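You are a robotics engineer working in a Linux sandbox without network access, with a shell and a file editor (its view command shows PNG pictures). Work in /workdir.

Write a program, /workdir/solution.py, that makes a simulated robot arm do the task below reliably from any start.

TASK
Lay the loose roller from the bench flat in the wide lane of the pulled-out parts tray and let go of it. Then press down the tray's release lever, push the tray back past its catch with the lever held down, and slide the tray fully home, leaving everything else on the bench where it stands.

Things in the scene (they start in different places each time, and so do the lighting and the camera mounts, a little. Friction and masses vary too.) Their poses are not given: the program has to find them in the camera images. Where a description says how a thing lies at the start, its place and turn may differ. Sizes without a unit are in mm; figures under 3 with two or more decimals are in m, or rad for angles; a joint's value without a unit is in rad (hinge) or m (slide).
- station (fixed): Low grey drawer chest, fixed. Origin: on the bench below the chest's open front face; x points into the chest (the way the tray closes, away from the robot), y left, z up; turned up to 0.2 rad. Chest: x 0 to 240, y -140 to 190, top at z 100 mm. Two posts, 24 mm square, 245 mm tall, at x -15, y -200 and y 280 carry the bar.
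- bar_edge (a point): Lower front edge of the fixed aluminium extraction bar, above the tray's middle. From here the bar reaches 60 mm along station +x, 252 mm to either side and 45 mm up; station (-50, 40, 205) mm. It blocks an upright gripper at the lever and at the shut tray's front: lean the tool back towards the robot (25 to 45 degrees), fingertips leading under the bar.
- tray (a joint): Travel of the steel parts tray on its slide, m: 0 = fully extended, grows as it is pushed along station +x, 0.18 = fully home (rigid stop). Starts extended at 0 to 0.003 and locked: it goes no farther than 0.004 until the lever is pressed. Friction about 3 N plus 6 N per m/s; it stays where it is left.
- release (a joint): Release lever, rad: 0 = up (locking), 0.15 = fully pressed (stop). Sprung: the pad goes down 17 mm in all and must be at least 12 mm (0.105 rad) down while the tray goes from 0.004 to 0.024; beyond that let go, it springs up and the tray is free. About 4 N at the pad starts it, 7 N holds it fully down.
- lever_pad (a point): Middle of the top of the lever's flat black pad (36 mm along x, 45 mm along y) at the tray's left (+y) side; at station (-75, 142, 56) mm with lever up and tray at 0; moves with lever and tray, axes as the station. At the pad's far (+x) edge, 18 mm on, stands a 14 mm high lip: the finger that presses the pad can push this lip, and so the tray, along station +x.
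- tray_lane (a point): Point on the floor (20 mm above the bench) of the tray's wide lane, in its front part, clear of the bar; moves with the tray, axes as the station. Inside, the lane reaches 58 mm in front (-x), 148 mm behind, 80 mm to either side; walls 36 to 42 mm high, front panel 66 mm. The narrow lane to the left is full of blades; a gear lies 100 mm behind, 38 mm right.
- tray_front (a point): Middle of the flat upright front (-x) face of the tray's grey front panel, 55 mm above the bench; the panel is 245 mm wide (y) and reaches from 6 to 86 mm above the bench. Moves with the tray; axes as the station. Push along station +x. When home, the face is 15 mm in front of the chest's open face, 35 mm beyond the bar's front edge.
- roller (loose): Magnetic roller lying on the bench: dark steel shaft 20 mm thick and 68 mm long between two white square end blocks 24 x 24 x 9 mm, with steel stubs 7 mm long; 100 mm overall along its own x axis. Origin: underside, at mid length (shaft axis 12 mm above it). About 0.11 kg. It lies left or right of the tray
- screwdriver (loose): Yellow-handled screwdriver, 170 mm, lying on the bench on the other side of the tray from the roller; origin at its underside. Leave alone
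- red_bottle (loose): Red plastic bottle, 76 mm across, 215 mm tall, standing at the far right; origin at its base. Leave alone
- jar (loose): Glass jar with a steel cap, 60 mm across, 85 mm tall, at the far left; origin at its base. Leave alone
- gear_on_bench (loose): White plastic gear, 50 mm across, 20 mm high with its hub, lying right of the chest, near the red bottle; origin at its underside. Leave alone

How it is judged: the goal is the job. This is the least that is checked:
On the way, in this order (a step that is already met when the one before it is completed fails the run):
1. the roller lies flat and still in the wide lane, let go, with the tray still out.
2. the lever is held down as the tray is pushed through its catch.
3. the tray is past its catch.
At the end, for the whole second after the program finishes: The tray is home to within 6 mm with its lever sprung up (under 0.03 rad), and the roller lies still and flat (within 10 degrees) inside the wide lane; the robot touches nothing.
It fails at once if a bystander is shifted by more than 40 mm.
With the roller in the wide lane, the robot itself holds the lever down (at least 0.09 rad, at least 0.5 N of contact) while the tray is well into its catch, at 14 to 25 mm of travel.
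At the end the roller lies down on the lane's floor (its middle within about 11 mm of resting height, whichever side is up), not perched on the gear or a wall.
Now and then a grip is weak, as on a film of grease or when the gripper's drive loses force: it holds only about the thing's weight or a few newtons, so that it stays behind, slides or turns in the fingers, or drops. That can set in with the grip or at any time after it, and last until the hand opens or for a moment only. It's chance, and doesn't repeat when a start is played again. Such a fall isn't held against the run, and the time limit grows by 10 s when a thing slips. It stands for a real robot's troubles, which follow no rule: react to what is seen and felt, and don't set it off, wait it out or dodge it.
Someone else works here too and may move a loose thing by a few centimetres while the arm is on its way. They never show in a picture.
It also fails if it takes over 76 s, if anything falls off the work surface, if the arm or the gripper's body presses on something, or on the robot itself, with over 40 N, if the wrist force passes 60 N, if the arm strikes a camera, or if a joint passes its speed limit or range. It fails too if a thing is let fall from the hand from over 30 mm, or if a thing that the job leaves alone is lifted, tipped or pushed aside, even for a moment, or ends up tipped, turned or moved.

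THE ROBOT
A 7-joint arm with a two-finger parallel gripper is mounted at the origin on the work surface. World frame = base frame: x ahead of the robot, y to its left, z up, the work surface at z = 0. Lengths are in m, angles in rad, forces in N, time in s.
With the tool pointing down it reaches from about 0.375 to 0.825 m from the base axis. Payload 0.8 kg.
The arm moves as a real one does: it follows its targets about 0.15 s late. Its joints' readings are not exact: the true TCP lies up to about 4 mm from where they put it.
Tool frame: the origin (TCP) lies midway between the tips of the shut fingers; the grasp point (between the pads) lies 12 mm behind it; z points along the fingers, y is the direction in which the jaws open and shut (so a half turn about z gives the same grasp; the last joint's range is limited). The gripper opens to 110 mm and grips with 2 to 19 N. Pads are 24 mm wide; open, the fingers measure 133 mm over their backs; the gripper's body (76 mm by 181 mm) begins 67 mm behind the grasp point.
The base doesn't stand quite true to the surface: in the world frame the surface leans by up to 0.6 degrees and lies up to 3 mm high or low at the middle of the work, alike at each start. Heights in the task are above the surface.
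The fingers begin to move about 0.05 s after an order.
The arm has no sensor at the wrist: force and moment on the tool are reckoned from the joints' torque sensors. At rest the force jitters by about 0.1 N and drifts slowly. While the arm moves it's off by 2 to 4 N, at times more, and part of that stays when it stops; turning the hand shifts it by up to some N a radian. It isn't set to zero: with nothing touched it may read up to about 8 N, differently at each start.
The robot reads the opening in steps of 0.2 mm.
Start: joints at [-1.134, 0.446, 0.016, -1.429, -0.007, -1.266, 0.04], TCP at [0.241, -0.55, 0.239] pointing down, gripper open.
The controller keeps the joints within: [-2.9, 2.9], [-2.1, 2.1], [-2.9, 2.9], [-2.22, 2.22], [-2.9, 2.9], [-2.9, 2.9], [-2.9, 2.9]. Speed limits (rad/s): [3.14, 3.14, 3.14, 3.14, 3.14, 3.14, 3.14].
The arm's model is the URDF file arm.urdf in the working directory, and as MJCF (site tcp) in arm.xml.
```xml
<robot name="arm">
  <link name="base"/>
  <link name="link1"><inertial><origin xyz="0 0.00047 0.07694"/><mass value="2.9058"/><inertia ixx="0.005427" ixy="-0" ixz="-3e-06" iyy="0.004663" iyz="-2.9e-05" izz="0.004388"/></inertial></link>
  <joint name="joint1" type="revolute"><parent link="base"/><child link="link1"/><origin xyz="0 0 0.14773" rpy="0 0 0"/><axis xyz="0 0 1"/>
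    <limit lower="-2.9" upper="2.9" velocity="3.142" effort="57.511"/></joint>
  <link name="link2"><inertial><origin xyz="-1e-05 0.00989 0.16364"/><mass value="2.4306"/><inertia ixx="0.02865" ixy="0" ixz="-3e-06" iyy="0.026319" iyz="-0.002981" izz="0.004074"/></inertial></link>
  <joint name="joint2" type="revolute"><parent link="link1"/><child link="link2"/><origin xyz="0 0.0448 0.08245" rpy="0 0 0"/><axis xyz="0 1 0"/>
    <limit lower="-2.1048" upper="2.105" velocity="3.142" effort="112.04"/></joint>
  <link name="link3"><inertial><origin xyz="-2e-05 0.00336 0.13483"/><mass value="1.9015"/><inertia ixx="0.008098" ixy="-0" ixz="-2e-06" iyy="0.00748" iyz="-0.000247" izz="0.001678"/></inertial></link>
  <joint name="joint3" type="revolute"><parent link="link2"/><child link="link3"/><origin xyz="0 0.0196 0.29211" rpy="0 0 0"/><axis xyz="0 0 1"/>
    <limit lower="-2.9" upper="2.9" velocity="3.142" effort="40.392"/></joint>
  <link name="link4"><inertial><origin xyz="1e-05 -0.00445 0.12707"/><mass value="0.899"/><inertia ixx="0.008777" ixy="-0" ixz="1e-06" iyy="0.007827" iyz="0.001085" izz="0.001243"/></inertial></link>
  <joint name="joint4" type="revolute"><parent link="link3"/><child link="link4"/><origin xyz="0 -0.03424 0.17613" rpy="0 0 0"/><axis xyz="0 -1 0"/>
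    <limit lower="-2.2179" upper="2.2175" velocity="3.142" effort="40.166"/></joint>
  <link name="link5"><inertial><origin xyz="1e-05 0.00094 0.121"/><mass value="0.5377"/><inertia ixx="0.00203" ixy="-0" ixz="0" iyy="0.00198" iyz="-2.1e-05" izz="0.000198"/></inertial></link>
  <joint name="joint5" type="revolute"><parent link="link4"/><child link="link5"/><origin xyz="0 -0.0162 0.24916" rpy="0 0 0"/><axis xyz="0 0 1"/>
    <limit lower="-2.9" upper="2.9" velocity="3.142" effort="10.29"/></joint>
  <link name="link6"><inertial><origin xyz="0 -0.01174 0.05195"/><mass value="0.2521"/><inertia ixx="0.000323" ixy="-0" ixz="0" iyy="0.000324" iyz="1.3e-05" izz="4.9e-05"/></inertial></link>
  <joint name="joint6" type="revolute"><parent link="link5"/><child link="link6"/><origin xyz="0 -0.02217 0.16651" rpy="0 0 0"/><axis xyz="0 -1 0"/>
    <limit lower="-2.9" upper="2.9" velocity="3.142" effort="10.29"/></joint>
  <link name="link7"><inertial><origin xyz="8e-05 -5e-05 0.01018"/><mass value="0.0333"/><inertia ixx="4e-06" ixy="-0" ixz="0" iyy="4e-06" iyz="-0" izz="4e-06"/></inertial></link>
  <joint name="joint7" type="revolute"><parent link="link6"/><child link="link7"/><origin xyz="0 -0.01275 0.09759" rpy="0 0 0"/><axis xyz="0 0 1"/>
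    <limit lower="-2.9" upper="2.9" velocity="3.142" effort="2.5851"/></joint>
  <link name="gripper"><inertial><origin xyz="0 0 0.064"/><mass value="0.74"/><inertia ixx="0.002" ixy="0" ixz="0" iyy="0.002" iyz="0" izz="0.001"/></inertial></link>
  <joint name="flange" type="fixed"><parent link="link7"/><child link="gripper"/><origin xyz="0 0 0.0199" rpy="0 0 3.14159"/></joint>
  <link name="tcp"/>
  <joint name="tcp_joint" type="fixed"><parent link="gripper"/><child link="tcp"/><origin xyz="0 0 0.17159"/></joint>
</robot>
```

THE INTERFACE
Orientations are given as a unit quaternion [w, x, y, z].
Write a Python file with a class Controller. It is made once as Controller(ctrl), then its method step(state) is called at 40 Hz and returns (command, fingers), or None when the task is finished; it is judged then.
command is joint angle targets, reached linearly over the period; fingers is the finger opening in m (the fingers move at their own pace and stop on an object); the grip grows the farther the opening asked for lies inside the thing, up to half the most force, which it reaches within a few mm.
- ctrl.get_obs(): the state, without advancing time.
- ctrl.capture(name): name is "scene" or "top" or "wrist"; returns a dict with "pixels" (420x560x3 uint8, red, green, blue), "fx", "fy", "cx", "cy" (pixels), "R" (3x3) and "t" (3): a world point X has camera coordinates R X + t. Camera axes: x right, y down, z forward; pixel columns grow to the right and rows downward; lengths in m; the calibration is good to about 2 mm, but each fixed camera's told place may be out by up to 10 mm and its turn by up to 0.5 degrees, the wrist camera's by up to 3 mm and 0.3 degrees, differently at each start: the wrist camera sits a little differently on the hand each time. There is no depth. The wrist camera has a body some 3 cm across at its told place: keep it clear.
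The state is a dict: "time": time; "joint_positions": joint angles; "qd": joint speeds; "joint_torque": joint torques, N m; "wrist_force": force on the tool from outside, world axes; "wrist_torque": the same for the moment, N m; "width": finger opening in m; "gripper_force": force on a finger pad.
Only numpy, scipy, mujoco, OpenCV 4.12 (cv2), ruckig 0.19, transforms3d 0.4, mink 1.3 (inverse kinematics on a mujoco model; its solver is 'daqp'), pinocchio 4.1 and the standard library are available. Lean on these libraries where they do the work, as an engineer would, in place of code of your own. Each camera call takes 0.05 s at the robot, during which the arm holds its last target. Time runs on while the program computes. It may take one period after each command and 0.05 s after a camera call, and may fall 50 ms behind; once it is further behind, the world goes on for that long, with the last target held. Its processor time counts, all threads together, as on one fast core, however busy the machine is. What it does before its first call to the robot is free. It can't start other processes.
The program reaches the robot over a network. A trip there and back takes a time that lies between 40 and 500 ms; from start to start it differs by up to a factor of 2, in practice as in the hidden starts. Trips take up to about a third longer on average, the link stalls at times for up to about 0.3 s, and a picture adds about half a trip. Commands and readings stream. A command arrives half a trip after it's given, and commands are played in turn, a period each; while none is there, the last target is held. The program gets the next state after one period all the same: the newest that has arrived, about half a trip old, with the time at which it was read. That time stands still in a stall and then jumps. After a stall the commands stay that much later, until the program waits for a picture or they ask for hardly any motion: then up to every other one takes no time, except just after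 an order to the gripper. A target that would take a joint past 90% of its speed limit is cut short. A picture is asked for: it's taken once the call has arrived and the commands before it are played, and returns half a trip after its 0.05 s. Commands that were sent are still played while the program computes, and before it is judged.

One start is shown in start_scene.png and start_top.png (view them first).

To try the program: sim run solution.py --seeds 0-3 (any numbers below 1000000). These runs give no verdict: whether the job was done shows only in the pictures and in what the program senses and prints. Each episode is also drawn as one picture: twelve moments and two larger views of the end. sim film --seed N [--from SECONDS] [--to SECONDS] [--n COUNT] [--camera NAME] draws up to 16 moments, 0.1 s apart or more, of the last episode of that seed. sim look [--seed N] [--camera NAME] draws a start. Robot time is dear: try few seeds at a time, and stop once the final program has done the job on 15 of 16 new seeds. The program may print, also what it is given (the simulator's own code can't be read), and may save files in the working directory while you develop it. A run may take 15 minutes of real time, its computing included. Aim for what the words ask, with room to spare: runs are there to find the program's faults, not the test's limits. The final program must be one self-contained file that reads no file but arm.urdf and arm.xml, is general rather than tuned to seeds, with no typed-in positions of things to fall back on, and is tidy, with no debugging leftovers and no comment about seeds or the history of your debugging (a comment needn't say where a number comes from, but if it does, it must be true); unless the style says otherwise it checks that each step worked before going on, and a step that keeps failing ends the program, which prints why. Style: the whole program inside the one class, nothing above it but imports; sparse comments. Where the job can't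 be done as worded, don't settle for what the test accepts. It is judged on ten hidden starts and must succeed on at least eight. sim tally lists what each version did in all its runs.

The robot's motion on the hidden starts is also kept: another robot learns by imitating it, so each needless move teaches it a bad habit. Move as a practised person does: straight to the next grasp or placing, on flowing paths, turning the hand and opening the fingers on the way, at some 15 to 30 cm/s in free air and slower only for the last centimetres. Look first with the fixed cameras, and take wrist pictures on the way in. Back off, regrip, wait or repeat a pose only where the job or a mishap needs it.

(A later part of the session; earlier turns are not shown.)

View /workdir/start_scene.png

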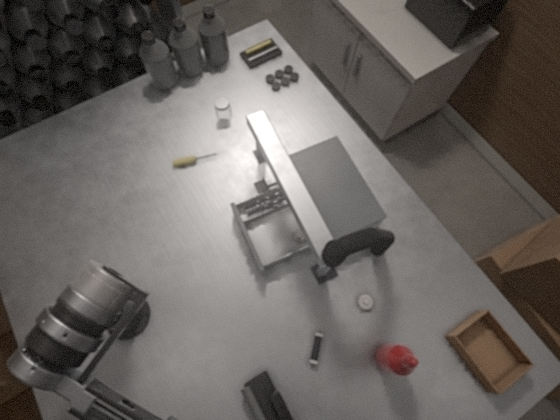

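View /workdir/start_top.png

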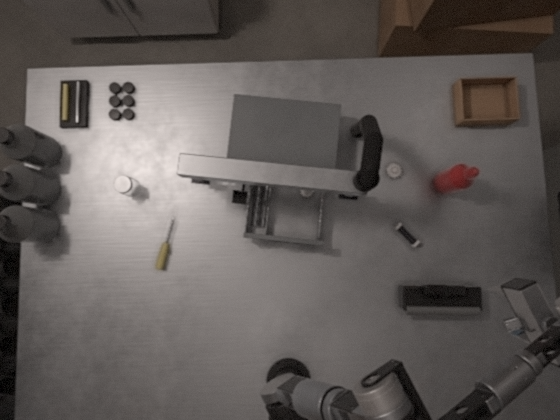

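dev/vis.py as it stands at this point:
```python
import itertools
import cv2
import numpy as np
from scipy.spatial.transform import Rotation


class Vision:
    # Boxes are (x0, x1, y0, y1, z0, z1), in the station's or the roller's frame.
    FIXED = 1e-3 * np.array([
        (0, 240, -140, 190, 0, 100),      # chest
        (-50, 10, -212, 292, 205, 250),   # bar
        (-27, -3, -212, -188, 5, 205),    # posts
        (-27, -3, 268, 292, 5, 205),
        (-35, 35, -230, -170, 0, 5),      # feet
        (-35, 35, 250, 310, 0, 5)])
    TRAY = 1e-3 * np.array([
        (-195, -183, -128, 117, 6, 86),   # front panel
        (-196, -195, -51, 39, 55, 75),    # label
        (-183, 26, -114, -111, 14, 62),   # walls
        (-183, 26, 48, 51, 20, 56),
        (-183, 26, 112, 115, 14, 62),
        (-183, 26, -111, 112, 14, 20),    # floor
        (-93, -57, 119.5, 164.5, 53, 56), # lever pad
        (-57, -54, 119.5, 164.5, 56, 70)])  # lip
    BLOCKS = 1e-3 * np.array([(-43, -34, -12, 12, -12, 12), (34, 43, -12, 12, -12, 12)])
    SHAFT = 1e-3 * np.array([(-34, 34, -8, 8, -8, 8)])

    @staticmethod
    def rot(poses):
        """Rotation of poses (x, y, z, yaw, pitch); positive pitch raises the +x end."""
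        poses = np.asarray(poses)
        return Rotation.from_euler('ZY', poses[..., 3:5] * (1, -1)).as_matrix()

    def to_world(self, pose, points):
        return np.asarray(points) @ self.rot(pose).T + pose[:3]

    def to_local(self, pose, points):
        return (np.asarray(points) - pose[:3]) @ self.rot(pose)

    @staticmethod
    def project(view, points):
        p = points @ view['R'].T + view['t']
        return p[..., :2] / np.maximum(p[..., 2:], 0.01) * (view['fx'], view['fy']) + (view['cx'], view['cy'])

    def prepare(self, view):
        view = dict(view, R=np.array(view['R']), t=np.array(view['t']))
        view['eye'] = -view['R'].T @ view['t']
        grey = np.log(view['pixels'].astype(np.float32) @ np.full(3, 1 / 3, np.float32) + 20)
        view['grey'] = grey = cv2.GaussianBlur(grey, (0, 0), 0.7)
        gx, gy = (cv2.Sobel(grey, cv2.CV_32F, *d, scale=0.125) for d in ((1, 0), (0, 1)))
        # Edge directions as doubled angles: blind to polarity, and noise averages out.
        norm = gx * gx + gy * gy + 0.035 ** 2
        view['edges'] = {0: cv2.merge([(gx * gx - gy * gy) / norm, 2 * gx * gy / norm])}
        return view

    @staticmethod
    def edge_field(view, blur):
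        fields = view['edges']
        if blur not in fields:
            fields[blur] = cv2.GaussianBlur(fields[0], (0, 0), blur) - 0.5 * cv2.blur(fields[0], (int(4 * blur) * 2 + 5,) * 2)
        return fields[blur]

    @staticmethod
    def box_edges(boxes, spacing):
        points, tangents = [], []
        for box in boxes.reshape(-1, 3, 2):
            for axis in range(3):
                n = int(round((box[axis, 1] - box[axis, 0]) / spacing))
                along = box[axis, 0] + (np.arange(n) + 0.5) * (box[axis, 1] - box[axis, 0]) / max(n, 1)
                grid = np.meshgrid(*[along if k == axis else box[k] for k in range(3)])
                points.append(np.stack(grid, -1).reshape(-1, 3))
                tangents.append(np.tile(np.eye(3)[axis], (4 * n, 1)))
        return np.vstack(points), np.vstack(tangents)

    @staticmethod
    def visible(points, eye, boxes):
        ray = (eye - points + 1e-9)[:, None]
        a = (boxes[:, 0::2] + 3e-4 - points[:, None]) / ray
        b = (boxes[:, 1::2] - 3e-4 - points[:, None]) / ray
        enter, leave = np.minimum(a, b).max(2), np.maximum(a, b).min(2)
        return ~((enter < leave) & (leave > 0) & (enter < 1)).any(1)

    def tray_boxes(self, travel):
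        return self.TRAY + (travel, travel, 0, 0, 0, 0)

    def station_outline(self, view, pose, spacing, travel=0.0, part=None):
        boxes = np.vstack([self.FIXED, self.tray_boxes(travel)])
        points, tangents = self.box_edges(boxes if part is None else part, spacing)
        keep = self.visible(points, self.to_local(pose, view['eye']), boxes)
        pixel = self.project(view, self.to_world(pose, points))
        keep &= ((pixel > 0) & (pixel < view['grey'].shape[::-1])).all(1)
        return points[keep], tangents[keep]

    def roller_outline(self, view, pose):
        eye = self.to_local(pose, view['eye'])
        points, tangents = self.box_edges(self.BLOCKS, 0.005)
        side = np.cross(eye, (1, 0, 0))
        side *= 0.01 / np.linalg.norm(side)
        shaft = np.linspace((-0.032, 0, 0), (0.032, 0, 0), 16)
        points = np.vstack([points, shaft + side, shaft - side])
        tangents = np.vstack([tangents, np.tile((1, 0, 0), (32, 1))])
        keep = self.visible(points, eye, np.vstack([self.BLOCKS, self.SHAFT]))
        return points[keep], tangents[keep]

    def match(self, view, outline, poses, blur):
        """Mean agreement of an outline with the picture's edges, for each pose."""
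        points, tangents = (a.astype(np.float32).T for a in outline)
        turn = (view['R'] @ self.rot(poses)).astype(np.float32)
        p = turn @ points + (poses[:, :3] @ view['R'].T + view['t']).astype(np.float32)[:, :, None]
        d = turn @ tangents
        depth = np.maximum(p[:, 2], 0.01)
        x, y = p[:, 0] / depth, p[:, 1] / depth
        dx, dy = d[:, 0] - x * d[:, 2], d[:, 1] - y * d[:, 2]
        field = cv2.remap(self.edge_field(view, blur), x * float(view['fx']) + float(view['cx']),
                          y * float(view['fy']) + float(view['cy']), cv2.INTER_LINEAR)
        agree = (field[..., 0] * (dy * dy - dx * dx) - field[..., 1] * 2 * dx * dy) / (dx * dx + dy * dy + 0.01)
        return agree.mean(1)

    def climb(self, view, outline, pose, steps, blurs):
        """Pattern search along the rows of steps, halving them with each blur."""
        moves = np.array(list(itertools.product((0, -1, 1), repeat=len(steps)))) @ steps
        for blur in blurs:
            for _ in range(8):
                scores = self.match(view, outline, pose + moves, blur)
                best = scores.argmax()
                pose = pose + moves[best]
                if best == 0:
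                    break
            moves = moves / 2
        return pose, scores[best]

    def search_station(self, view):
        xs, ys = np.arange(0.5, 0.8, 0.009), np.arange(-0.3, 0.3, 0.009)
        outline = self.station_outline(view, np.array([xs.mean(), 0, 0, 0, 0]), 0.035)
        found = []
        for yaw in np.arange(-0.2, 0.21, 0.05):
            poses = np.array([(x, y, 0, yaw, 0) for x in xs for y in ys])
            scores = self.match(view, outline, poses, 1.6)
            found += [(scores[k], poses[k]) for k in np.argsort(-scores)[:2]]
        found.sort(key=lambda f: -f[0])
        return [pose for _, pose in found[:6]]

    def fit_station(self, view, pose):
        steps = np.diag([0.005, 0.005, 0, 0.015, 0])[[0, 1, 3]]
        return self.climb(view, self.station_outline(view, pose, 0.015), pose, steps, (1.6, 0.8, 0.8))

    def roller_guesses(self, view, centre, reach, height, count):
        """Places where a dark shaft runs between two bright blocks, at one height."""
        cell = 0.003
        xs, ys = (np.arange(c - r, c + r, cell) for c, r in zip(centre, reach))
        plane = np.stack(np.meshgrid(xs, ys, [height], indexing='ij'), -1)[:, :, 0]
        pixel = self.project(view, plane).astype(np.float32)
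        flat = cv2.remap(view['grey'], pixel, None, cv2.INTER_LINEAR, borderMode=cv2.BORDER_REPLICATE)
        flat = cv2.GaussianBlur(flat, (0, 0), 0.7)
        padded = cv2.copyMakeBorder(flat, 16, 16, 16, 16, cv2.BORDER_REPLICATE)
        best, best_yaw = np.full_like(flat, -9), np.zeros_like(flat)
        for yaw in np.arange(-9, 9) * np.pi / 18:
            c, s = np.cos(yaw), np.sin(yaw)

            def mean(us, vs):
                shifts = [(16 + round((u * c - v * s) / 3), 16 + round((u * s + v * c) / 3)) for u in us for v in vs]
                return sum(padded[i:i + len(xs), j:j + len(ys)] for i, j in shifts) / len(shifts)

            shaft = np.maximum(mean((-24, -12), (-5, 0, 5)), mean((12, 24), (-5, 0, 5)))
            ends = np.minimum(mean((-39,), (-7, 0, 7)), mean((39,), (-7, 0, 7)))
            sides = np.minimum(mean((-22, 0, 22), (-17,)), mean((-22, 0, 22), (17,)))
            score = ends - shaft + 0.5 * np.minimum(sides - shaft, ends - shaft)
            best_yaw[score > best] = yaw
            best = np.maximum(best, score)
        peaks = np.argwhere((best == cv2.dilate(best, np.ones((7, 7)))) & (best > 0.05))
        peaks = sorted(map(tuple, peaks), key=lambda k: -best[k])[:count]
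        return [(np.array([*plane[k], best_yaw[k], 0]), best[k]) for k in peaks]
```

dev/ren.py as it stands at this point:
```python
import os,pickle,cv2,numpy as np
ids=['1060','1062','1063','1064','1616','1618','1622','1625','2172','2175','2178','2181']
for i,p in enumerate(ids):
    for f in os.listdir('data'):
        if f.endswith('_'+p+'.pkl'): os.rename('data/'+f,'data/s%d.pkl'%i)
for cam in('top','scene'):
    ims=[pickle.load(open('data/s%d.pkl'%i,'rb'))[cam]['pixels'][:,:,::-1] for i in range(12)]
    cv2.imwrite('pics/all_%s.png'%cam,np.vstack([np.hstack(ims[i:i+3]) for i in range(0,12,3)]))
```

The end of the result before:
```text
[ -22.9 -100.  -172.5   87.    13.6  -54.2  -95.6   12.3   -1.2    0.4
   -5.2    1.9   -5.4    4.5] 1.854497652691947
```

```bash
cd /workdir; cat > solution.py <<'E'
import itertools
from collections import deque

import cv2
import mink
import mujoco
import numpy as np
from scipy.ndimage import convolve1d
from scipy.spatial.transform import Rotation


class Controller:
    """Lays the roller in the tray, releases the tray's catch and pushes the tray home.

    A pose is (x, y, z, yaw, pitch). The hand's pitch is its lean back towards the robot; at
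    yaw 0 its camera is on the robot's side, where it stays clear of the bar.
    A box is (x0, x1, y0, y1, z0, z1) in the frame of the station, the roller or the tool.
    """

    FIXED = 1e-3 * np.array([
        (0, 240, -140, 190, 0, 100),        # chest
        (-50, 10, -212, 292, 205, 250),     # bar
        (-27, -3, -212, -188, 5, 205),      # posts
        (-27, -3, 268, 292, 5, 205),
        (-35, 35, -230, -170, 0, 5),        # their feet
        (-35, 35, 250, 310, 0, 5)])
    TRAY = 1e-3 * np.array([
        (-195, -183, -128, 117, 6, 86),     # front panel
        (-196, -195, -51, 39, 55, 75),      # its label
        (-183, 26, -114, -111, 14, 62),     # walls
        (-183, 26, 48, 51, 20, 56),
        (-183, 26, 112, 115, 14, 62),
        (-183, 26, -111, 112, 14, 20),      # floor
        (-93, -57, 119.5, 164.5, 53, 56),   # lever pad
        (-57, -54, 119.5, 164.5, 56, 70)])  # its lip
    BODY = 1e-3 * np.array([
        (-23, 23, -91, 91, -172, -93),      # gripper body
        (-57, -23, -16, 16, -112, -85),     # housing on its face
        (23, 96, -13, 23, -168, -132),      # camera and bracket
        (-25, 25, -25, 25, -290, -172)])    # wrist
    BLOCKS = 1e-3 * np.array([(-43, -34, -12, 12, -12, 12), (34, 43, -12, 12, -12, 12)])
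    SHAFT = 1e-3 * np.array([(-34, 34, -8, 8, -8, 8)])

    LANE = (-0.183, 0.023, -0.111, 0.048)
    FLOOR = 0.020
    SPOT = (-0.112, -0.028)
    PAD = (-0.075, 0.142, 0.056)
    LIP, FRONT, HOME = -0.057, -0.195, 0.180
    TIP = 0.012         # half the width of a fingertip
    BITE = 0.007        # how far the TCP goes past the shaft's axis
    OPEN, GRIP = 0.050, 0.008
    DT, FAST = 0.025, 0.27

    def __init__(self, ctrl):
        cv2.setNumThreads(1)
        self.ctrl = ctrl
        model = mujoco.MjModel.from_xml_path('arm.xml')
        model.jnt_range[:] = np.clip(model.jnt_range * 0.98, -2.75, 2.75)
        self.arm = mink.Configuration(model)
        self.tool_task = mink.FrameTask('tcp', 'site', 1.0, 0.3)
        self.posture_task = mink.PostureTask(model, 0.003)
        self.limits = [mink.ConfigurationLimit(model)]
        self.hand_points = self.box_edges(self.BODY, 0.015)[0]

        self.state = ctrl.get_obs()
        self.q = np.array(self.state['joint_positions'])
        position, turn = self.tool(self.q)
        self.pose = np.array([*position, np.arctan2(-turn[1, 0], -turn[0, 0]) % (2 * np.pi), 0])
        self.fingers = self.state['width']
        self.side = None    # which way the wrist is wound to bring its camera round
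        self.station = self.bottle = None
        self.travel = 0.0
        self.script = self.job()

    def step(self, state):
        self.state = state
        try:
            next(self.script)
        except StopIteration:
            return None
        except RuntimeError as reason:
            print(f'Giving up: {reason}')
            return None
        return self.q, self.fingers

    def say(self, text):
        print(f"{self.state['time']:5.1f} s  {text}")

    # The job

    def job(self):
        views = self.look('top'), self.look('scene')
        self.find_station(*views)
        self.find_bottle(views[0])
        yield from self.stow(self.find_roller_from_afar(views))
        yield from self.unlatch()
        yield from self.push_home()
        self.say('done')

    def stow(self, roller):
        for _ in range(5):
            if (yield from self.pick(roller)) and (yield from self.place()):
                yield from self.go_to_lever()
            view = self.look('wrist')
            self.refit_station(view)
            roller = self.find_roller_in_lane(view)
            if roller is None:
                roller = self.find_lost_roller(view)
            if self.in_lane(roller):
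                self.say('the roller lies in the lane')
                return
        raise RuntimeError('could not get the roller into the lane')

    def pick(self, roller):
        grasp, above = self.plan_grasp(roller)
        self.fingers = self.OPEN
        yield from self.move(self.route(self.pose, above))
        view = self.look('wrist')
        seen = self.find_roller(view, roller[:2], 0.10, [roller[2]])
        if seen is None:
            self.say('the roller is not where it was')
            return False
        grasp, self.above = self.plan_grasp(seen)
        self.held = seen
        near = self.backed_off(grasp, 0.03)
        bump = self.force_guard((0, 0, 1), 10, lambda p: p[2] < near[2])
        if (yield from self.move([(near, 0.18), (grasp, 0.06)], bump)):
            if self.tcp()[2] > grasp[2] + 0.008:
                self.say('the fingers came down on something')
                yield from self.move([(self.above, 0.15)])
                return False
            yield from self.move([(np.r_[grasp[:2], self.tcp()[2] + 0.002, grasp[3:]], 0.05)], blend=0.1)
        yield from self.set_fingers(self.GRIP, lambda: self.state['gripper_force'] > 6)
        if not 0.017 < self.state['width'] < 0.0228:
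            self.say(f"no hold on the shaft: opening {1e3 * self.state['width']:.0f} mm")
            yield from self.set_fingers(self.OPEN, lambda: self.state['width'] > 0.035)
            yield from self.move([(self.above, 0.15)])
            return False
        return True

    def place(self):
        grasp = self.pose
        lean = grasp[4] - self.held[4] * np.cos(grasp[3] - self.held[3])
        over = self.at(self.SPOT[0] - 0.012, self.SPOT[1], 0.115, lean)
        lift = [(self.backed_off(grasp, 0.015), 0.10), (self.above, 0.22)]
        if (yield from self.move(lift + self.route(self.above, over), self.dropped, coast=True)) or self.dropped():
            self.say('the roller slipped out')
            yield from self.set_fingers(self.OPEN, lambda: self.state['width'] > 0.04)
            return False

        view = self.look('wrist')
        self.refit_station(view)
        slide, depth, tilt = self.roller_in_hand(view, lean)
        rest = self.at(self.SPOT[0] - slide, self.SPOT[1], self.FLOOR + 0.012 + depth - 0.001, lean)
        # A roller that has turned in the fingers lands on its low end and pivots flat about it.
        arm = 0.043 + slide * -np.sign(tilt)
        arc = [self.shifted(rest, -np.sign(tilt) * arm * (1 - np.cos(a)), 0, arm * np.sin(a))
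               for a in np.arange(abs(tilt), 0.15, -0.3)] + [rest]
        near = self.shifted(arc[0], 0, 0, 0.018)
        bump = self.force_guard((0, 0, 1), 10, lambda p: p[2] < near[2])
        yield from self.move([(near, 0.18)] + [(p, 0.05) for p in arc], bump)
        yield from self.set_fingers(0.042, lambda: self.state['width'] > 0.03)
        return True

    def lever_pose(self, x, z):
        """Pose with the fingertips' front corner at x and their lowest corner at z."""
        pose = self.leaned(self.at(x - self.TIP, self.PAD[1], z + 0.005, 0), 0.55)
        return self.at(x - self.TIP * np.cos(pose[4]), self.PAD[1], z + self.TIP * np.sin(pose[4]), pose[4])

    def go_to_lever(self):
        x, y, _ = self.to_local(self.station, self.pose[:3])
        over = self.leaned(self.at(-0.112, 0.110, 0.112, 0), 0.40)
        clear = self.at(min(x, -0.118), y + 0.01, 0.095, self.pose[4])
        yield from self.move([(self.shifted(self.pose, 0, 0, 0.02), 0.12), (clear, 0.22), (over, self.FAST)],
                             self.shut_above(clear[2] - 0.03))

    def unlatch(self):
        x, y, z = self.to_local(self.station, self.pose[:3])
        self.fingers = 0.0
        if abs(y - self.PAD[1]) > 0.05:
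            yield from self.move(self.route(self.pose, self.leaned(self.at(-0.112, 0.110, 0.112, 0), 0.40)))
            self.refit_station(self.look('wrist'))
        for _ in range(3):
            x, top = self.LIP + self.travel - 0.008, self.PAD[2]
            near, pressed = self.lever_pose(x - 0.002, top + 0.012), self.lever_pose(x, top - 0.016)
            stop = self.force_guard((0, 0, 1), 11, lambda p: p[2] < near[2] - 0.004)
            path = [(near, 0.18), (pressed, 0.05), (self.shifted(pressed, 0, 0, -0.009), 0.015)]
            felt = yield from self.move(path, stop, blend=0.3)
            bottom = self.tcp()[2] - pressed[2]
            self.say(f'lever stop felt {felt} {bottom * 1e3:.1f}')
            if felt and bottom < 0.006:
                z = top - 0.016 + bottom - 0.002
                jam = self.force_guard(-self.rot(self.station)[:, 0], 25, lambda p: True)
                path = [(self.lever_pose(x + 0.001, z), 0.05), (self.lever_pose(self.LIP + 0.036, z), 0.06)]
                yield from self.move(path, jam, blend=0.25)
            self.travel = self.tray_travel(self.look('wrist'))
            self.say(f'the tray is at {1e3 * self.travel:.0f} mm')
            if self.travel > 0.027:
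                return
            yield from self.move([(self.shifted(self.pose, 0, 0, 0.024), 0.10),
                                  (self.lever_pose(-0.10, 0.10), 0.15)])
            self.refit_station(self.look('wrist'))
        raise RuntimeError('the tray does not pass its catch')

    def front_pose(self, travel, y=0.088, z=0.056):
        """Pose with the fingertips' front corner where the panel's face is at this travel."""
        x = self.FRONT + travel
        lean = self.leaned(self.at(x - self.TIP, y, z, 0), np.interp(travel, (0, self.HOME), (0.25, 0.68)))[4]
        return self.at(x - self.TIP * np.cos(lean), y, z - self.TIP * np.sin(lean), lean)

    def push_home(self):
        # Straight up off the pad, or it would drag the tray back; then round the panel's end.
        path = [(self.shifted(self.pose, 0, 0, 0.026), 0.10),
                (self.front_pose(self.travel + 0.02, 0.158, 0.074), 0.22),
                (self.front_pose(self.travel - 0.03, 0.145, 0.064), 0.18),
                (self.front_pose(self.travel - 0.024, 0.095), 0.18),
                (self.front_pose(self.travel + 0.006), 0.09)]
        for _ in range(3):
            stages = np.linspace(min(self.travel, 0.15), self.HOME - 0.014, 4)[1:]
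            path += [(self.front_pose(d), 0.16) for d in stages] + [(self.front_pose(self.HOME + 0.009), 0.022)]
            forward = self.rot(self.station)[:, 0]
            start = self.front_pose(0.12)[:3] @ forward
            jam = self.force_guard(-forward, 25, lambda p: True)
            stop = self.force_guard(-forward, 9, lambda p: p @ forward > start + 0.04)
            felt = yield from self.move(path, lambda: jam() or stop(), blend=0.35)
            self.say(f'home stop felt {felt} {1e3 * (self.tcp() - self.front_pose(self.HOME)[:3]) @ forward:.1f}')
            yield from self.move([(self.shifted(self.pose, -0.04, 0, 0.012), 0.15)], blend=0.3)
            view = self.look('wrist')
            self.travel = self.tray_travel(view)
            self.say(f'the tray is at {1e3 * self.travel:.0f} mm')
            if felt and self.travel > self.HOME - 0.006:
                return
            path = []
        raise RuntimeError('the tray does not go home')

    # Feeling

    def force_guard(self, direction, limit, active):
        """Test for a rise in force, against its level just before the TCP entered the active zone."""
        level = deque([self.state['wrist_force'] @ direction], 8)

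        def test():
            force = self.state['wrist_force'] @ direction
            if active(self.tcp()):
                return force - np.mean(level) > limit
            level.append(force)
            return False
        return test

    def dropped(self):
        if self.state['width'] < 0.015:
            self.fingers = self.OPEN
        return self.fingers == self.OPEN and self.tcp()[2] > self.above[2] - 0.02

    def shut_above(self, height):
        def watch():
            if self.tcp()[2] > height:
                self.fingers = 0.0
            return False
        return watch

    def set_fingers(self, opening, done):
        self.fingers = opening
        for _ in range(50):
            yield
            if done():
                return

    # Frames

    @staticmethod
    def rot(poses):
        return Rotation.from_euler('ZY', np.asarray(poses)[..., 3:5] * (1, -1)).as_matrix()

    def tool_rot(self, poses):
        return self.rot(poses) * (-1, 1, -1)

    def to_world(self, pose, points):
        return np.asarray(points) @ self.rot(pose).T + pose[:3]

    def to_local(self, pose, points):
        return (np.asarray(points) - pose[:3]) @ self.rot(pose)

    def at(self, x, y, z, lean, side=None):
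        """Hand pose at a point of the station, squared up to it."""
        yaw = self.station[3] + np.pi * (1 - (side or self.side))
        return np.array([*self.to_world(self.station, (x, y, z)), yaw, lean])

    def shifted(self, pose, *offset):
        return pose + np.r_[self.rot(self.station) @ offset, 0, 0]

    def backed_off(self, pose, distance):
        return pose - np.r_[distance * self.tool_rot(pose)[:, 2], 0, 0]

    def leaned(self, pose, most):
        """The pose with as much lean, up to most, as the elbow can fold for."""
        poses = np.tile(pose, (60, 1))
        poses[:, 4] = np.linspace(most, -0.2, 60)
        reach = np.linalg.norm(pose[:3] - 0.289 * self.tool_rot(poses)[:, :, 2] - (0, 0, 0.23), axis=1)
        return poses[np.argmax(np.minimum(reach, 0.417))]

    def tool(self, q):
        self.arm.update(q)
        return self.arm.data.site_xpos[0].copy(), self.arm.data.site_xmat[0].reshape(3, 3).copy()

    def tcp(self):
        return self.tool(self.state['joint_positions'])[0]

    # Moving

    def solve(self, pose, posture, seed, rounds):
        self.arm.update(seed)
        self.posture_task.set_target(posture)
        self.tool_task.set_target(mink.SE3.from_rotation_and_translation(
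            mink.SO3.from_matrix(self.tool_rot(pose)), pose[:3]))
        for _ in range(rounds):
            dq = mink.solve_ik(self.arm, [self.tool_task, self.posture_task], 1.0, 'daqp', 1e-6, limits=self.limits)
            self.arm.integrate_inplace(dq / max(1, np.abs(dq).max() / 0.4), 1.0)
            if np.abs(dq).max() < 1e-3:
                break
        return self.arm.q.copy()

    def joints_for(self, pose):
        """Joints for a pose, and how far they miss it."""
        bearing = np.arctan2(pose[1], pose[0])
        roll = bearing + np.pi - pose[3]
        posture = np.array([bearing, 0.5, 0, -2.0, 0.18 * roll, -0.4, 0.82 * roll])
        q = self.solve(pose, posture, np.clip(posture, -2.7, 2.7), 20)
        return q, np.linalg.norm(self.tool_task.compute_error(self.arm))

    def plan(self, path, blend):
        """Poses and joints, a period apart, along (pose, speed) legs with their corners rounded."""
        knots, times = [np.r_[self.pose, self.q]], [0.0]
        for pose, speed in path:
            q, miss = self.joints_for(pose)
            if miss > 0.01:
                raise RuntimeError('a pose is out of reach')
            knots.append(np.r_[pose, q])
            change = np.abs(knots[-1] - knots[-2])
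            times.append(times[-1] + max(np.linalg.norm(change[:3]) / speed, change[3:].max() / 1.4, self.DT))
        half = max(1, round(blend / self.DT / 2))
        ticks = np.arange(1 - half, times[-1] / self.DT + half) * self.DT
        samples = np.stack([np.interp(ticks, times, column) for column in np.transpose(knots)], 1)
        window = np.hanning(2 * half + 1)
        return convolve1d(samples, window / window.sum(), axis=0, mode='nearest')

    def move(self, path, stop=None, blend=0.45, coast=False):
        """Follows a path; returns True if the stop test ended it early."""
        samples = self.plan(path, blend)
        index, rate, stopped = 0.0, 1.0, False
        while index <= len(samples) - 1 and rate > 0:
            k, share = int(index), index % 1
            sample = samples[k] + share * (samples[min(k + 1, len(samples) - 1)] - samples[k])
            self.pose = sample[:5]
            self.q = self.q + np.clip(self.solve(self.pose, sample[5:], self.q, 3) - self.q, -0.06, 0.06)
            yield
            stopped = stopped or (stop is not None and stop())
            if stopped:
                rate -= 0.1 if coast else 1
            index += rate
        return stopped

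    def clearance(self, poses, opening, carrying=False):
        """Least distance from the hand at these poses to the station and the bottle."""
        poses = np.atleast_2d(poses)
        w = opening / 2
        parts = np.array([(-0.016, 0.016, -w - 0.04, w + 0.04, -0.093, -0.079),
                          (-0.012, 0.012, -w - 0.016, w + 0.016, -0.079, -0.035),
                          (-0.05 if carrying else -0.012, 0.05 if carrying else 0.012, -w - 0.008, w + 0.008, -0.035, 0)])
        hand = np.vstack([self.hand_points, self.box_edges(parts, 0.015)[0]])
        points = (hand @ self.tool_rot(poses).transpose(0, 2, 1) + poses[:, None, :3]).reshape(-1, 3)
        local = self.to_local(self.station, points).astype(np.float32)
        gaps = []
        for box in np.vstack([self.FIXED[:4], self.TRAY[[0, 2, 3, 4, 6, 7]]]).astype(np.float32):
            outside = np.maximum(np.maximum(box[0::2] - local, local - box[1::2]), 0)
            gaps.append(np.sqrt(np.einsum('ij,ij->i', outside, outside).min()))
        if self.bottle is not None:
            gaps.append(np.hypot(np.maximum(np.hypot(*(points[:, :2] - self.bottle).T) - 0.045, 0),
                                 np.maximum(points[:, 2] - 0.215, 0)).min())
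        return min(gaps)

    def route(self, start, end):
        """Legs from start to end: direct, or bowed away from the bar if that is too close."""
        opening, carrying = max(self.fingers, 0.02), self.fingers == self.GRIP
        wanted = min(0.03, self.clearance([start, end], opening, carrying) - 0.004)
        options = []
        for bow, share in [(0, 0.5), *itertools.product((0.03, 0.06, 0.10), (0.5, 0.25, 0.75))]:
            via = self.shifted(start + share * (end - start), -bow, 0, bow / 3)
            via = self.leaned(via, via[4])
            poses = np.vstack([np.linspace(start, via, int(20 * share), endpoint=False),
                               np.linspace(via, end, int(20 - 20 * share))])
            options.append((self.clearance(poses, opening, carrying), via))
            if options[-1][0] >= wanted:
                break
        gap, via = max(options, key=lambda option: option[0])
        if gap <= 0:
            raise RuntimeError('no free way for the hand')
        return [(via, self.FAST), (end, self.FAST)]

    def plan_grasp(self, roller):
        """The grasp, and a pose above it, with room for the hand and little joint travel."""
        options = []
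        for side in ([self.side] if self.side else (1, -1)):
            spot = self.leaned(self.at(*self.SPOT, self.FLOOR, 0, side), 0.28)
            later = [self.joints_for(p)[0] for p in (spot, self.at(*self.PAD, spot[4] + 0.12, side))]
            bearing = np.arctan2(roller[1], roller[0])
            for flip in range(-2, 5):
                yaw = roller[3] + flip * np.pi
                if not -0.7 < side * (bearing + np.pi - yaw) < 3.8:
                    continue
                for lean in (spot[4], spot[4] / 2, 0):
                    grasp = np.array([*roller[:3], yaw, 0])
                    grasp = self.leaned(grasp, lean + roller[4] * (-1) ** flip)
                    grasp = self.backed_off(grasp, -self.BITE)
                    q, miss = self.joints_for(grasp)
                    if miss > 0.003:
                        break
                    turning = np.linalg.norm(np.diff([self.q, q, *later], axis=0), axis=1).sum()
                    backwards = np.cos(yaw - bearing) < 0
                    options.append((turning + 2 * backwards + 3 * (spot[4] - lean), side, grasp))
        best = None
        for cost, side, grasp in sorted(options, key=lambda option: option[0]):
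            for back in (0, 0.04, 0.08):
                if best is not None and cost + 10 * back >= best[0]:
                    break
                near = self.backed_off(grasp, 0.03)
                above = self.shifted(self.backed_off(grasp, 0.10), -back, 0, 0)
                above = self.leaned(above, above[4])
                gap = self.clearance([grasp, *np.linspace(near, above, 4)], self.OPEN)
                total = cost + 10 * back + 300 * max(0, 0.018 - gap)
                if gap > 0 and (best is None or total < best[0]):
                    best = total, side, grasp, above
        if best is None:
            raise RuntimeError('no room to grasp the roller')
        self.side = best[1]
        return best[2:]

    # Seeing

    @staticmethod
    def project(view, points):
        p = points @ view['R'].T + view['t']
        return p[..., :2] / np.maximum(p[..., 2:], 0.01) * (view['fx'], view['fy']) + (view['cx'], view['cy'])

    def look(self, camera):
        view = dict(self.ctrl.capture(camera))
        self.state = self.ctrl.get_obs()
        view['R'], view['t'] = np.array(view['R']), np.array(view['t'])
        view['eye'] = -view['R'].T @ view['t']
        grey = cv2.cvtColor(view['pixels'], cv2.COLOR_RGB2GRAY).astype(np.float32)
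        view['grey'] = grey = cv2.GaussianBlur(np.log(grey + 20), (0, 0), 0.7)
        gx, gy = (cv2.Sobel(grey, cv2.CV_32F, *d, scale=0.125) for d in ((1, 0), (0, 1)))
        # Edge directions as doubled angles: blind to polarity, and noise averages out.
        norm = gx * gx + gy * gy + 0.035 ** 2
        view['edges'] = {0: cv2.merge([(gx * gx - gy * gy) / norm, 2 * gx * gy / norm])}
        view['tool'] = self.tool(self.state['joint_positions'])
        if camera == 'wrist':
            self.blank_hand(view)
        return view

    def blank_hand(self, view):
        position, turn = view['tool']
        w = self.state['width'] / 2
        for sign in (-1, 1):
            for y1, z0, z1 in ((w + 0.008, -0.03, 0.002), (w + 0.015, -0.08, -0.03), (0.1, -0.095, -0.079)):
                y0 = w - 0.001 if y1 < 0.1 else 0
                corners = np.array(list(itertools.product((-0.013, 0.013), (sign * y0, sign * y1), (z0, z1))))
                pixel = self.project(view, corners @ turn.T + position).astype(np.int32)
                cv2.fillConvexPoly(view['edges'][0], cv2.convexHull(pixel), (0, 0))
        view['edges'][0][pixel[:, 1].min():] = 0

    @staticmethod
    def edge_field(view, blur):
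        fields = view['edges']
        if blur not in fields:
            surround = cv2.blur(fields[0], (int(4 * blur) * 2 + 5,) * 2)
            fields[blur] = cv2.GaussianBlur(fields[0], (0, 0), blur) - 0.5 * surround
        return fields[blur]

    @staticmethod
    def box_edges(boxes, spacing):
        """Points along the boxes' edges, and the edges' directions."""
        points, tangents = [], []
        for box in boxes.reshape(-1, 3, 2):
            for axis, (low, high) in enumerate(box):
                n = round((high - low) / spacing)
                along = low + (np.arange(n) + 0.5) * (high - low) / max(n, 1)
                points += itertools.product(*[along if k == axis else box[k] for k in range(3)])
                tangents += [axis] * (4 * n)
        return np.array(points), np.eye(3)[tangents]

    @staticmethod
    def visible(points, eye, boxes):
        ray = (eye - points + 1e-9)[:, None]
        a = (boxes[:, 0::2] + 3e-4 - points[:, None]) / ray
        b = (boxes[:, 1::2] - 3e-4 - points[:, None]) / ray
        enter, leave = np.minimum(a, b).max(2), np.maximum(a, b).min(2)
        return ~((enter < leave) & (leave > 0) & (enter < 1)).any(1)

    def station_outline(self, view, pose, spacing, travel=0.0, tray_only=False):
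        tray = self.TRAY + (travel, travel, 0, 0, 0, 0)
        boxes = np.vstack([self.FIXED, tray])
        points, tangents = self.box_edges(tray[:2] if tray_only else boxes, spacing)
        pixel = self.project(view, self.to_world(pose, points))
        keep = ((pixel > 0) & (pixel < view['grey'].shape[::-1])).all(1)
        keep[keep] = self.visible(points[keep], self.to_local(pose, view['eye']), boxes)
        return points[keep], tangents[keep]

    def roller_outline(self, view, pose):
        eye = self.to_local(pose, view['eye'])
        points, tangents = self.box_edges(self.BLOCKS, 0.005)
        side = np.cross(eye, (1, 0, 0))
        side *= 0.01 / np.linalg.norm(side)
        shaft = np.linspace((-0.032, 0, 0), (0.032, 0, 0), 16)
        points = np.vstack([points, shaft + side, shaft - side])
        tangents = np.vstack([tangents, np.tile((1, 0, 0), (32, 1))])
        keep = self.visible(points, eye, np.vstack([self.BLOCKS, self.SHAFT]))
        return points[keep], tangents[keep]

    def match(self, view, outline, poses, blur):
        """Mean agreement of an outline with the picture's edges, for each pose."""
        if len(outline[0]) == 0:
            return np.zeros(len(poses))
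        points, tangents = (a.astype(np.float32).T for a in outline)
        turn = (view['R'] @ self.rot(poses)).astype(np.float32)
        p = turn @ points + (poses[:, :3] @ view['R'].T + view['t']).astype(np.float32)[:, :, None]
        d = turn @ tangents
        depth = np.maximum(p[:, 2], 0.01)
        x, y = p[:, 0] / depth, p[:, 1] / depth
        dx, dy = d[:, 0] - x * d[:, 2], d[:, 1] - y * d[:, 2]
        field = cv2.remap(self.edge_field(view, blur), x * float(view['fx']) + float(view['cx']),
                          y * float(view['fy']) + float(view['cy']), cv2.INTER_LINEAR)
        agree = (field[..., 0] * (dy * dy - dx * dx) - field[..., 1] * 2 * dx * dy) / (dx * dx + dy * dy + 0.01)
        return agree.mean(1)

    def climb(self, view, outline, pose, steps, blurs):
        """Pattern search along the rows of steps, which are halved from one blur to the next."""
        moves = np.array(list(itertools.product((0, -1, 1), repeat=len(steps)))) @ steps
        for blur in blurs:
            for _ in range(6):
                scores = self.match(view, outline, pose + moves, blur)
                best = scores.argmax()
                pose = pose + moves[best]
                if best == 0:
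                    break
            moves = moves / 2
        return pose, scores[best]

    @staticmethod
    def grid(pose, reach, step):
        offsets = np.arange(-round(reach / step), round(reach / step) + 1) * step
        return pose + np.array([(x, y, 0, 0, 0) for x in offsets for y in offsets])

    def find_station(self, top, scene):
        steps = np.diag([0.005, 0.005, 0, 0.015, 0])[[0, 1, 3]]
        poses = self.grid(np.array([0.65, 0, 0, 0, 0]), 0.28, 0.009)
        poses = poses[np.abs(poses[:, 0] - 0.65) < 0.15]
        outline = self.station_outline(top, poses.mean(0), 0.035)
        found = []
        for yaw in np.linspace(-0.2, 0.2, 9):
            poses[:, 3] = yaw
            scores = self.match(top, outline, poses, 1.6)
            found.append((scores.max(), poses[scores.argmax()].copy()))
        fits = [self.climb(top, self.station_outline(top, p, 0.015), p, steps, (1.6, 0.8, 0.8))
                for _, p in sorted(found, key=lambda f: -f[0])[:4]]
        pose, score = max(fits, key=lambda f: f[1])
        if score < 0.15:
            raise RuntimeError('the station is not to be seen')
        outline = self.station_outline(scene, pose, 0.015)
        poses = self.grid(pose, 0.03, 0.005)
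        other, score = self.climb(scene, outline, poses[self.match(scene, outline, poses, 1.6).argmax()],
                                  steps, (1.6, 0.8, 0.8))
        self.station = (pose + other) / 2 if score > 0.15 else pose

    def refit_station(self, view):
        outline = self.station_outline(view, self.station, 0.012, self.travel)
        poses = self.grid(self.station, 0.018, 0.003)
        scores = self.match(view, outline, poses, 2.5)
        steps = np.diag([0.002, 0.002, 0.002, 0.008, 0])[:4]
        fits = [self.climb(view, outline, p, steps, (2.5, 1.2, 1.2))
                for p in (self.station, poses[scores.argmax()])]
        pose, score = max(fits, key=lambda f: f[1])
        self.say(f'station {np.round(pose, 4)} {np.round(1e3 * (pose - self.station), 1)} {score:.2f} n={len(outline[0])}')
        if score > 0.1 and len(outline[0]) > 150:
            self.station = pose

    def tray_travel(self, view):
        travels = np.arange(-0.004, 0.19, 0.001)
        scores = []
        for part in np.array_split(travels, 6):
            outline = self.station_outline(view, self.station, 0.005, part.mean(), tray_only=True)
            poses = np.array([self.shifted(self.station, d - part.mean(), 0, 0) for d in part])
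            scores += list(self.match(view, outline, poses, 2.5))
        return travels[np.argmax(scores)]

    def find_bottle(self, view):
        red, green, blue = cv2.blur(view['pixels'], (3, 3)).astype(np.float32).transpose(2, 0, 1)
        mask = ((red > 1.8 * green + 5) & (green < 1.25 * blue)).astype(np.uint8)
        count, _, stats, centres = cv2.connectedComponentsWithStats(mask)
        if count > 1:
            u, v = centres[1 + stats[1:, cv2.CC_STAT_AREA].argmax()]
            ray = view['R'].T @ ((u - view['cx']) / view['fx'], (v - view['cy']) / view['fy'], 1)
            self.bottle = (view['eye'] + ray * (0.10 - view['eye'][2]) / ray[2])[:2]

    def roller_guesses(self, view, centre, reach, height):
        """Places at one height where a dark shaft runs between two bright blocks, best first."""
        xs, ys = (np.arange(c - r, c + r, 0.003) for c, r in zip(centre, np.broadcast_to(reach, 2)))
        plane = np.stack(np.meshgrid(xs, ys, [height], indexing='ij'), -1)[:, :, 0]
        pixel = self.project(view, plane).astype(np.float32)
        flat = cv2.remap(view['grey'], pixel, None, cv2.INTER_LINEAR, borderMode=cv2.BORDER_REPLICATE)
        padded = np.pad(cv2.GaussianBlur(flat, (0, 0), 0.7), 16, mode='edge')

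        def mean(yaw, us, vs):
            c, s = np.cos(yaw) / 3, np.sin(yaw) / 3
            shifts = [(16 + round(u * c - v * s), 16 + round(u * s + v * c)) for u in us for v in vs]
            return sum(padded[i:i + len(xs), j:j + len(ys)] for i, j in shifts) / len(shifts)

        yaws, scores = np.arange(-9, 9) * np.pi / 18, []
        for yaw in yaws:
            shaft = np.maximum(*(mean(yaw, (12 * k, 24 * k), (-5, 0, 5)) for k in (-1, 1)))
            ends = np.minimum(*(mean(yaw, (39 * k,), (-7, 0, 7)) for k in (-1, 1)))
            sides = np.minimum(*(mean(yaw, (-22, 0, 22), (17 * k,)) for k in (-1, 1)))
            scores.append(np.minimum(ends - shaft, 0.3 * (ends - shaft) + np.maximum(sides - shaft, 0)))
        best, which = np.max(scores, 0), np.argmax(scores, 0)
        peaks = map(tuple, np.argwhere((best == cv2.dilate(best, np.ones((5, 5)))) & (best > 0.05)))
        return [(best[k], np.array([*plane[k], yaws[which[k]], 0])) for k in sorted(peaks, key=lambda k: -best[k])]

    def in_open(self, view, pose):
        """Whether a roller could lie here and be seen: not behind or within the station."""
        x, y, z = local = self.to_local(self.station, pose[:3])
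        if x > -0.04 and -0.34 < y < 0.32:
            return False
        return self.visible(local[None], self.to_local(self.station, view['eye']), np.vstack([self.FIXED, self.TRAY]))[0]

    def find_roller_from_afar(self, views):
        steps = np.diag([0.002, 0.002, 0, 0.06, 0])[[0, 1, 3]]
        for view in views:
            guesses = self.roller_guesses(view, (0.5, 0), (0.25, 0.6), self.station[2] + 0.012)[:40]
            fits = []
            for contrast, pose in [g for g in guesses if self.in_open(view, g[1])][:5]:
                pose, score = self.climb(view, self.roller_outline(view, pose), pose, steps, (0.8, 0.8))
                fits.append((contrast * score, pose))
            self.say(f'afar {np.round([f[0] for f in fits], 2)}')
            if fits and max(f[0] for f in fits) > 0.08:
                return max(fits, key=lambda f: f[0])[1]
        raise RuntimeError('the roller is not to be seen')

    def find_roller(self, view, centre, reach, heights, tilting=False):
        guesses = [g for height in heights for g in self.roller_guesses(view, centre, reach, height)[:4]]
        fits = []
        for _, pose in guesses:
            steps = np.diag([0.002, 0.002, 0, 0.05, 0])[[0, 1, 3]]
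            fits.append(self.climb(view, self.roller_outline(view, pose), pose, steps, (2.5, 1.2)))
        if not fits:
            return None
        pose, _ = max(fits, key=lambda f: f[1])
        steps = np.diag([0.001, 0.001, 0, 0.02, 0.06])
        ray = view['eye'] - pose[:3]
        steps[2, :3] = 0.004 * ray / np.linalg.norm(ray)
        pose, score = self.climb(view, self.roller_outline(view, pose), pose, steps[:4 + tilting], (1.2, 1.2, 1.2))
        self.say(f'roller {np.round(pose, 4)} local {np.round(self.to_local(self.station, pose[:3]), 4)} {score:.2f} {np.round([f[1] for f in fits], 2)}')
        return pose if score > 0.12 else None

    def find_roller_in_lane(self, view):
        middle = self.to_world(self.station, (-0.09, -0.03, self.FLOOR + 0.012))
        return self.find_roller(view, middle[:2], 0.09, [middle[2]], tilting=True)

    def find_lost_roller(self, view):
        heights = self.station[2] + np.array([0.012, 0.04, 0.068])
        roller = self.find_roller(view, self.pose[:2], 0.2, heights, tilting=True)
        if roller is None:
            roller = self.find_roller_from_afar(self.look(camera) for camera in ('top', 'scene'))
        return roller

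    def in_lane(self, roller):
        x, y, z = self.to_local(self.station, roller[:3])
        x0, x1, y0, y1 = self.LANE
        return x0 < x < x1 and y0 < y < y1 and abs(z - self.FLOOR - 0.012) < 0.010 and abs(roller[4]) < 0.17

    def roller_in_hand(self, view, lean):
        """How far the roller's middle is ahead of the grip, the TCP above its axis, and its tilt."""
        position, turn = view['tool']
        yaw = np.arctan2(-turn[0, 1], turn[1, 1])
        fits = []
        for tilt in np.arange(-15, 16) * 0.1:
            along, _, up = self.rot((0, 0, 0, yaw, tilt)).T
            grips = [(s, b) for s in np.arange(-0.024, 0.025, 0.002) for b in np.arange(0, 0.015, 0.002)]
            poses = np.array([(*(position - b * turn[:, 2] + s * along), yaw, tilt) for s, b in grips])
            scores = self.match(view, self.roller_outline(view, poses.mean(0)), poses, 1.2)
            fits.append((scores.max(), *grips[scores.argmax()], tilt))
        score, slide, bite, tilt = max(fits)
        self.say(f'in hand {score:.2f} {slide:.3f} {bite:.3f} {tilt:.1f} {np.round([f[0] for f in fits], 2)}')
        return slide, -bite * np.cos(lean), tilt
E
cat > dev/wrap.py <<'E'
import sys,pickle,time,os,traceback; sys.path.insert(0,'/workdir')
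import numpy as np, solution
np.set_printoptions(linewidth=250,suppress=True)
class Proxy:
    def __init__(s,c): s.c=c; s.pics=[]; s.owner=None
    def get_obs(s): return s.c.get_obs()
    def capture(s,n):
        v=s.c.capture(n); o=s.owner
        s.pics.append(dict(name=n,view=v,obs=s.c.get_obs(),station=o.station,pose=o.pose,travel=o.travel,k=len(o.log),side=o.side)); return v
class Controller(solution.Controller):
    def __init__(s,c):
        s.log=[]; p=Proxy(c); p.owner=s; super().__init__(p)
    def fault(s): pass
    def step(s,st):
        t=time.process_time()
        try: r=super().step(st)
        except Exception: traceback.print_exc(file=sys.stdout); r=None
        s.log.append((dict(st),s.q.copy(),s.fingers,s.pose.copy(),time.process_time()-t))
        if r is None:
            c=s.ctrl.pics[0]['view']; key='%d'%(abs(c['t'][0]*1e6+c['t'][1]*1e7)%1e6)
            pickle.dump((s.log,s.ctrl.pics),open('/workdir/data/r%s.pkl'%key,'wb')); print('log',key,'slow steps',[round(l[4],2) for l in s.log if l[4]>.05])
            return None
        return s.fault() or r
E
cat > dev/off.py <<'E'
import sys,pickle,time; sys.path.insert(0,'/workdir')
import numpy as np, solution
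np.set_printoptions(linewidth=250,suppress=True,precision=3)
class Fake:
    def __init__(s,d): s.d=d
    def get_obs(s): return s.d['obs']
    def capture(s,n): return s.d[n]
if __name__=='__main__':
  for i in range(12):
    d=pickle.load(open('data/s%d.pkl'%i,'rb')); C=solution.Controller(Fake(d)); t=time.process_time()
    v=C.look('top'),C.look('scene'); C.find_station(*v); C.find_bottle(v[0]); r=C.find_roller_from_afar(v); C.find_roller_from_afar(v[1:]) if i!=9 else 0; t1=time.process_time()
    g,a=C.plan_grasp(r); C.fingers=.05; ro=C.route(C.pose,a)
    print(i,C.station,C.bottle,r,C.side,g,C.joints_for(g)[0],round(C.clearance(g,.05),3),round(t1-t,2),round(time.process_time()-t1,2))
E
python dev/off.py
```

```text
  0.0 s  afar [0.16 0.04 0.02 0.01 0.03]
  0.0 s  afar [0.12 0.06 0.01 0.03 0.01]
0 [ 0.642 -0.058  0.    -0.198  0.   ] [ 0.649 -0.499] [0.443 0.303 0.012 0.698 0.   ] -1 [0.444 0.304 0.005 6.981 0.28 ] [ 0.356  0.499  0.328 -2.134 -0.502 -0.282 -2.75 ] 0.108 0.17 0.01
  0.0 s  afar [0.18 0.01 0.01 0.01 0.02]
  0.0 s  afar [0.16 0.02 0.02 0.02 0.  ]
1 [ 0.665 -0.004  0.     0.18   0.   ] [ 0.608 -0.411] [ 0.502 -0.279  0.012  0.055  0.   ] 1 [ 0.504 -0.279  0.005  0.055  0.28 ] [-0.516  0.604 -0.049 -1.869  0.42  -0.472  2.177] 0.028 0.16 0.01
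  0.0 s  afar [0.2  0.02 0.04 0.02 0.03]
  0.0 s  afar [0.11 0.04 0.03 0.02 0.04]
2 [ 0.664 -0.092  0.    -0.164  0.   ] [ 0.644 -0.506] [0.554 0.363 0.012 0.445 0.   ] -1 [0.556 0.364 0.005 6.728 0.28 ] [ 0.461  0.677  0.235 -1.761 -0.438 -0.477 -2.595] 0.117 0.15 0.01
  0.0 s  afar [0.23 0.01 0.03 0.02 0.01]
  0.0 s  afar [0.16 0.09 0.05 0.02 0.02]
3 [ 0.625 -0.043  0.     0.036  0.   ] [ 0.628 -0.512] [0.53  0.378 0.012 0.145 0.   ] -1 [0.532 0.378 0.005 6.428 0.28 ] [ 0.632  0.683  0.111 -1.752 -0.456 -0.514 -2.199] 0.062 0.15 0.01
  0.0 s  afar [0.2  0.02 0.01 0.02 0.02]
  0.0 s  afar [0.15 0.02 0.02 0.02 0.02]
4 [ 0.679 -0.036  0.    -0.167  0.   ] [ 0.597 -0.461] [ 0.497 -0.235  0.012  0.205  0.   ] 1 [ 0.499 -0.235  0.005  0.205  0.28 ] [-0.487  0.572 -0.019 -1.928  0.436 -0.465  2.062] 0.021 0.15 0.01
  0.0 s  afar [0.16 0.01 0.04 0.04 0.03]
  0.0 s  afar [0.14 0.05 0.04 0.03 0.02]
5 [ 0.645  0.097  0.    -0.084  0.   ] [ 0.618 -0.452] [ 0.475 -0.245  0.012  0.145  0.   ] 1 [ 0.477 -0.245  0.005  0.145  0.28 ] [-0.519  0.55  -0.02  -1.971  0.448 -0.438  2.072] 0.132 0.15 0.01
  0.0 s  afar [0.16 0.02 0.   0.01 0.  ]
  0.0 s  afar [0.18 0.01 0.01 0.   0.01]
6 [ 0.66  -0.14   0.    -0.043  0.   ] [ 0.558 -0.45 ] [ 0.383 -0.268  0.012 -0.524  0.   ] 1 [ 0.384 -0.269  0.005 -0.524  0.191] [-0.35   0.519 -0.276 -2.094  0.401 -0.381  2.726] 0.035 0.16 0.01
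  0.0 s  afar [0.19 0.03 0.   0.03 0.02]
  0.0 s  afar [0.14 0.03 0.02 0.01 0.01]
7 [ 0.633 -0.046  0.    -0.108  0.   ] [ 0.589 -0.498] [ 0.456 -0.259  0.012  0.175  0.   ] 1 [ 0.458 -0.259  0.005  0.175  0.28 ] [-0.587  0.539  0.001 -1.991  0.454 -0.447  1.986] 0.022 0.17 0.01
  0.0 s  afar [0.22 0.11 0.04 0.04 0.01]
  0.0 s  afar [0.13 0.02 0.02 0.01 0.01]
8 [0.638 0.042 0.    0.117 0.   ] [ 0.608 -0.503] [ 0.514 -0.234  0.012 -0.115  0.   ] 1 [ 0.516 -0.234  0.005 -0.115  0.28 ] [-0.334  0.596 -0.136 -1.909  0.426 -0.406  2.446] 0.033 0.16 0.01
  0.0 s  afar [0.2  0.04 0.   0.02 0.01]
9 [ 0.593 -0.142  0.     0.114  0.   ] [ 0.667 -0.464] [ 0.538  0.262  0.012 -0.319  0.   ] -1 [0.54  0.261 0.005 5.964 0.28 ] [ 0.58   0.643  0.007 -1.849 -0.461 -0.52  -1.85 ] 0.042 0.15 0.03
  0.0 s  afar [0.16 0.03 0.04 0.   0.  ]
  0.0 s  afar [0.07 0.03 0.02 0.02 0.02]
Traceback (most recent call last):
  File "/workdir/dev/off.py", line 11, in <module>
    v=C.look('top'),C.look('scene'); C.find_station(*v); C.find_bottle(v[0]); r=C.find_roller_from_afar(v); C.find_roller_from_afar(v[1:]) if i!=9 else 0; t1=time.process_time()
                                                                                                            ~~~~~~~~~~~~~~~~~~~~~~~^^^^^^^
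  File "/workdir/solution.py", line 646, in find_roller_from_afar
    raise RuntimeError('the roller is not to be seen')
RuntimeError: the roller is not to be seen
```

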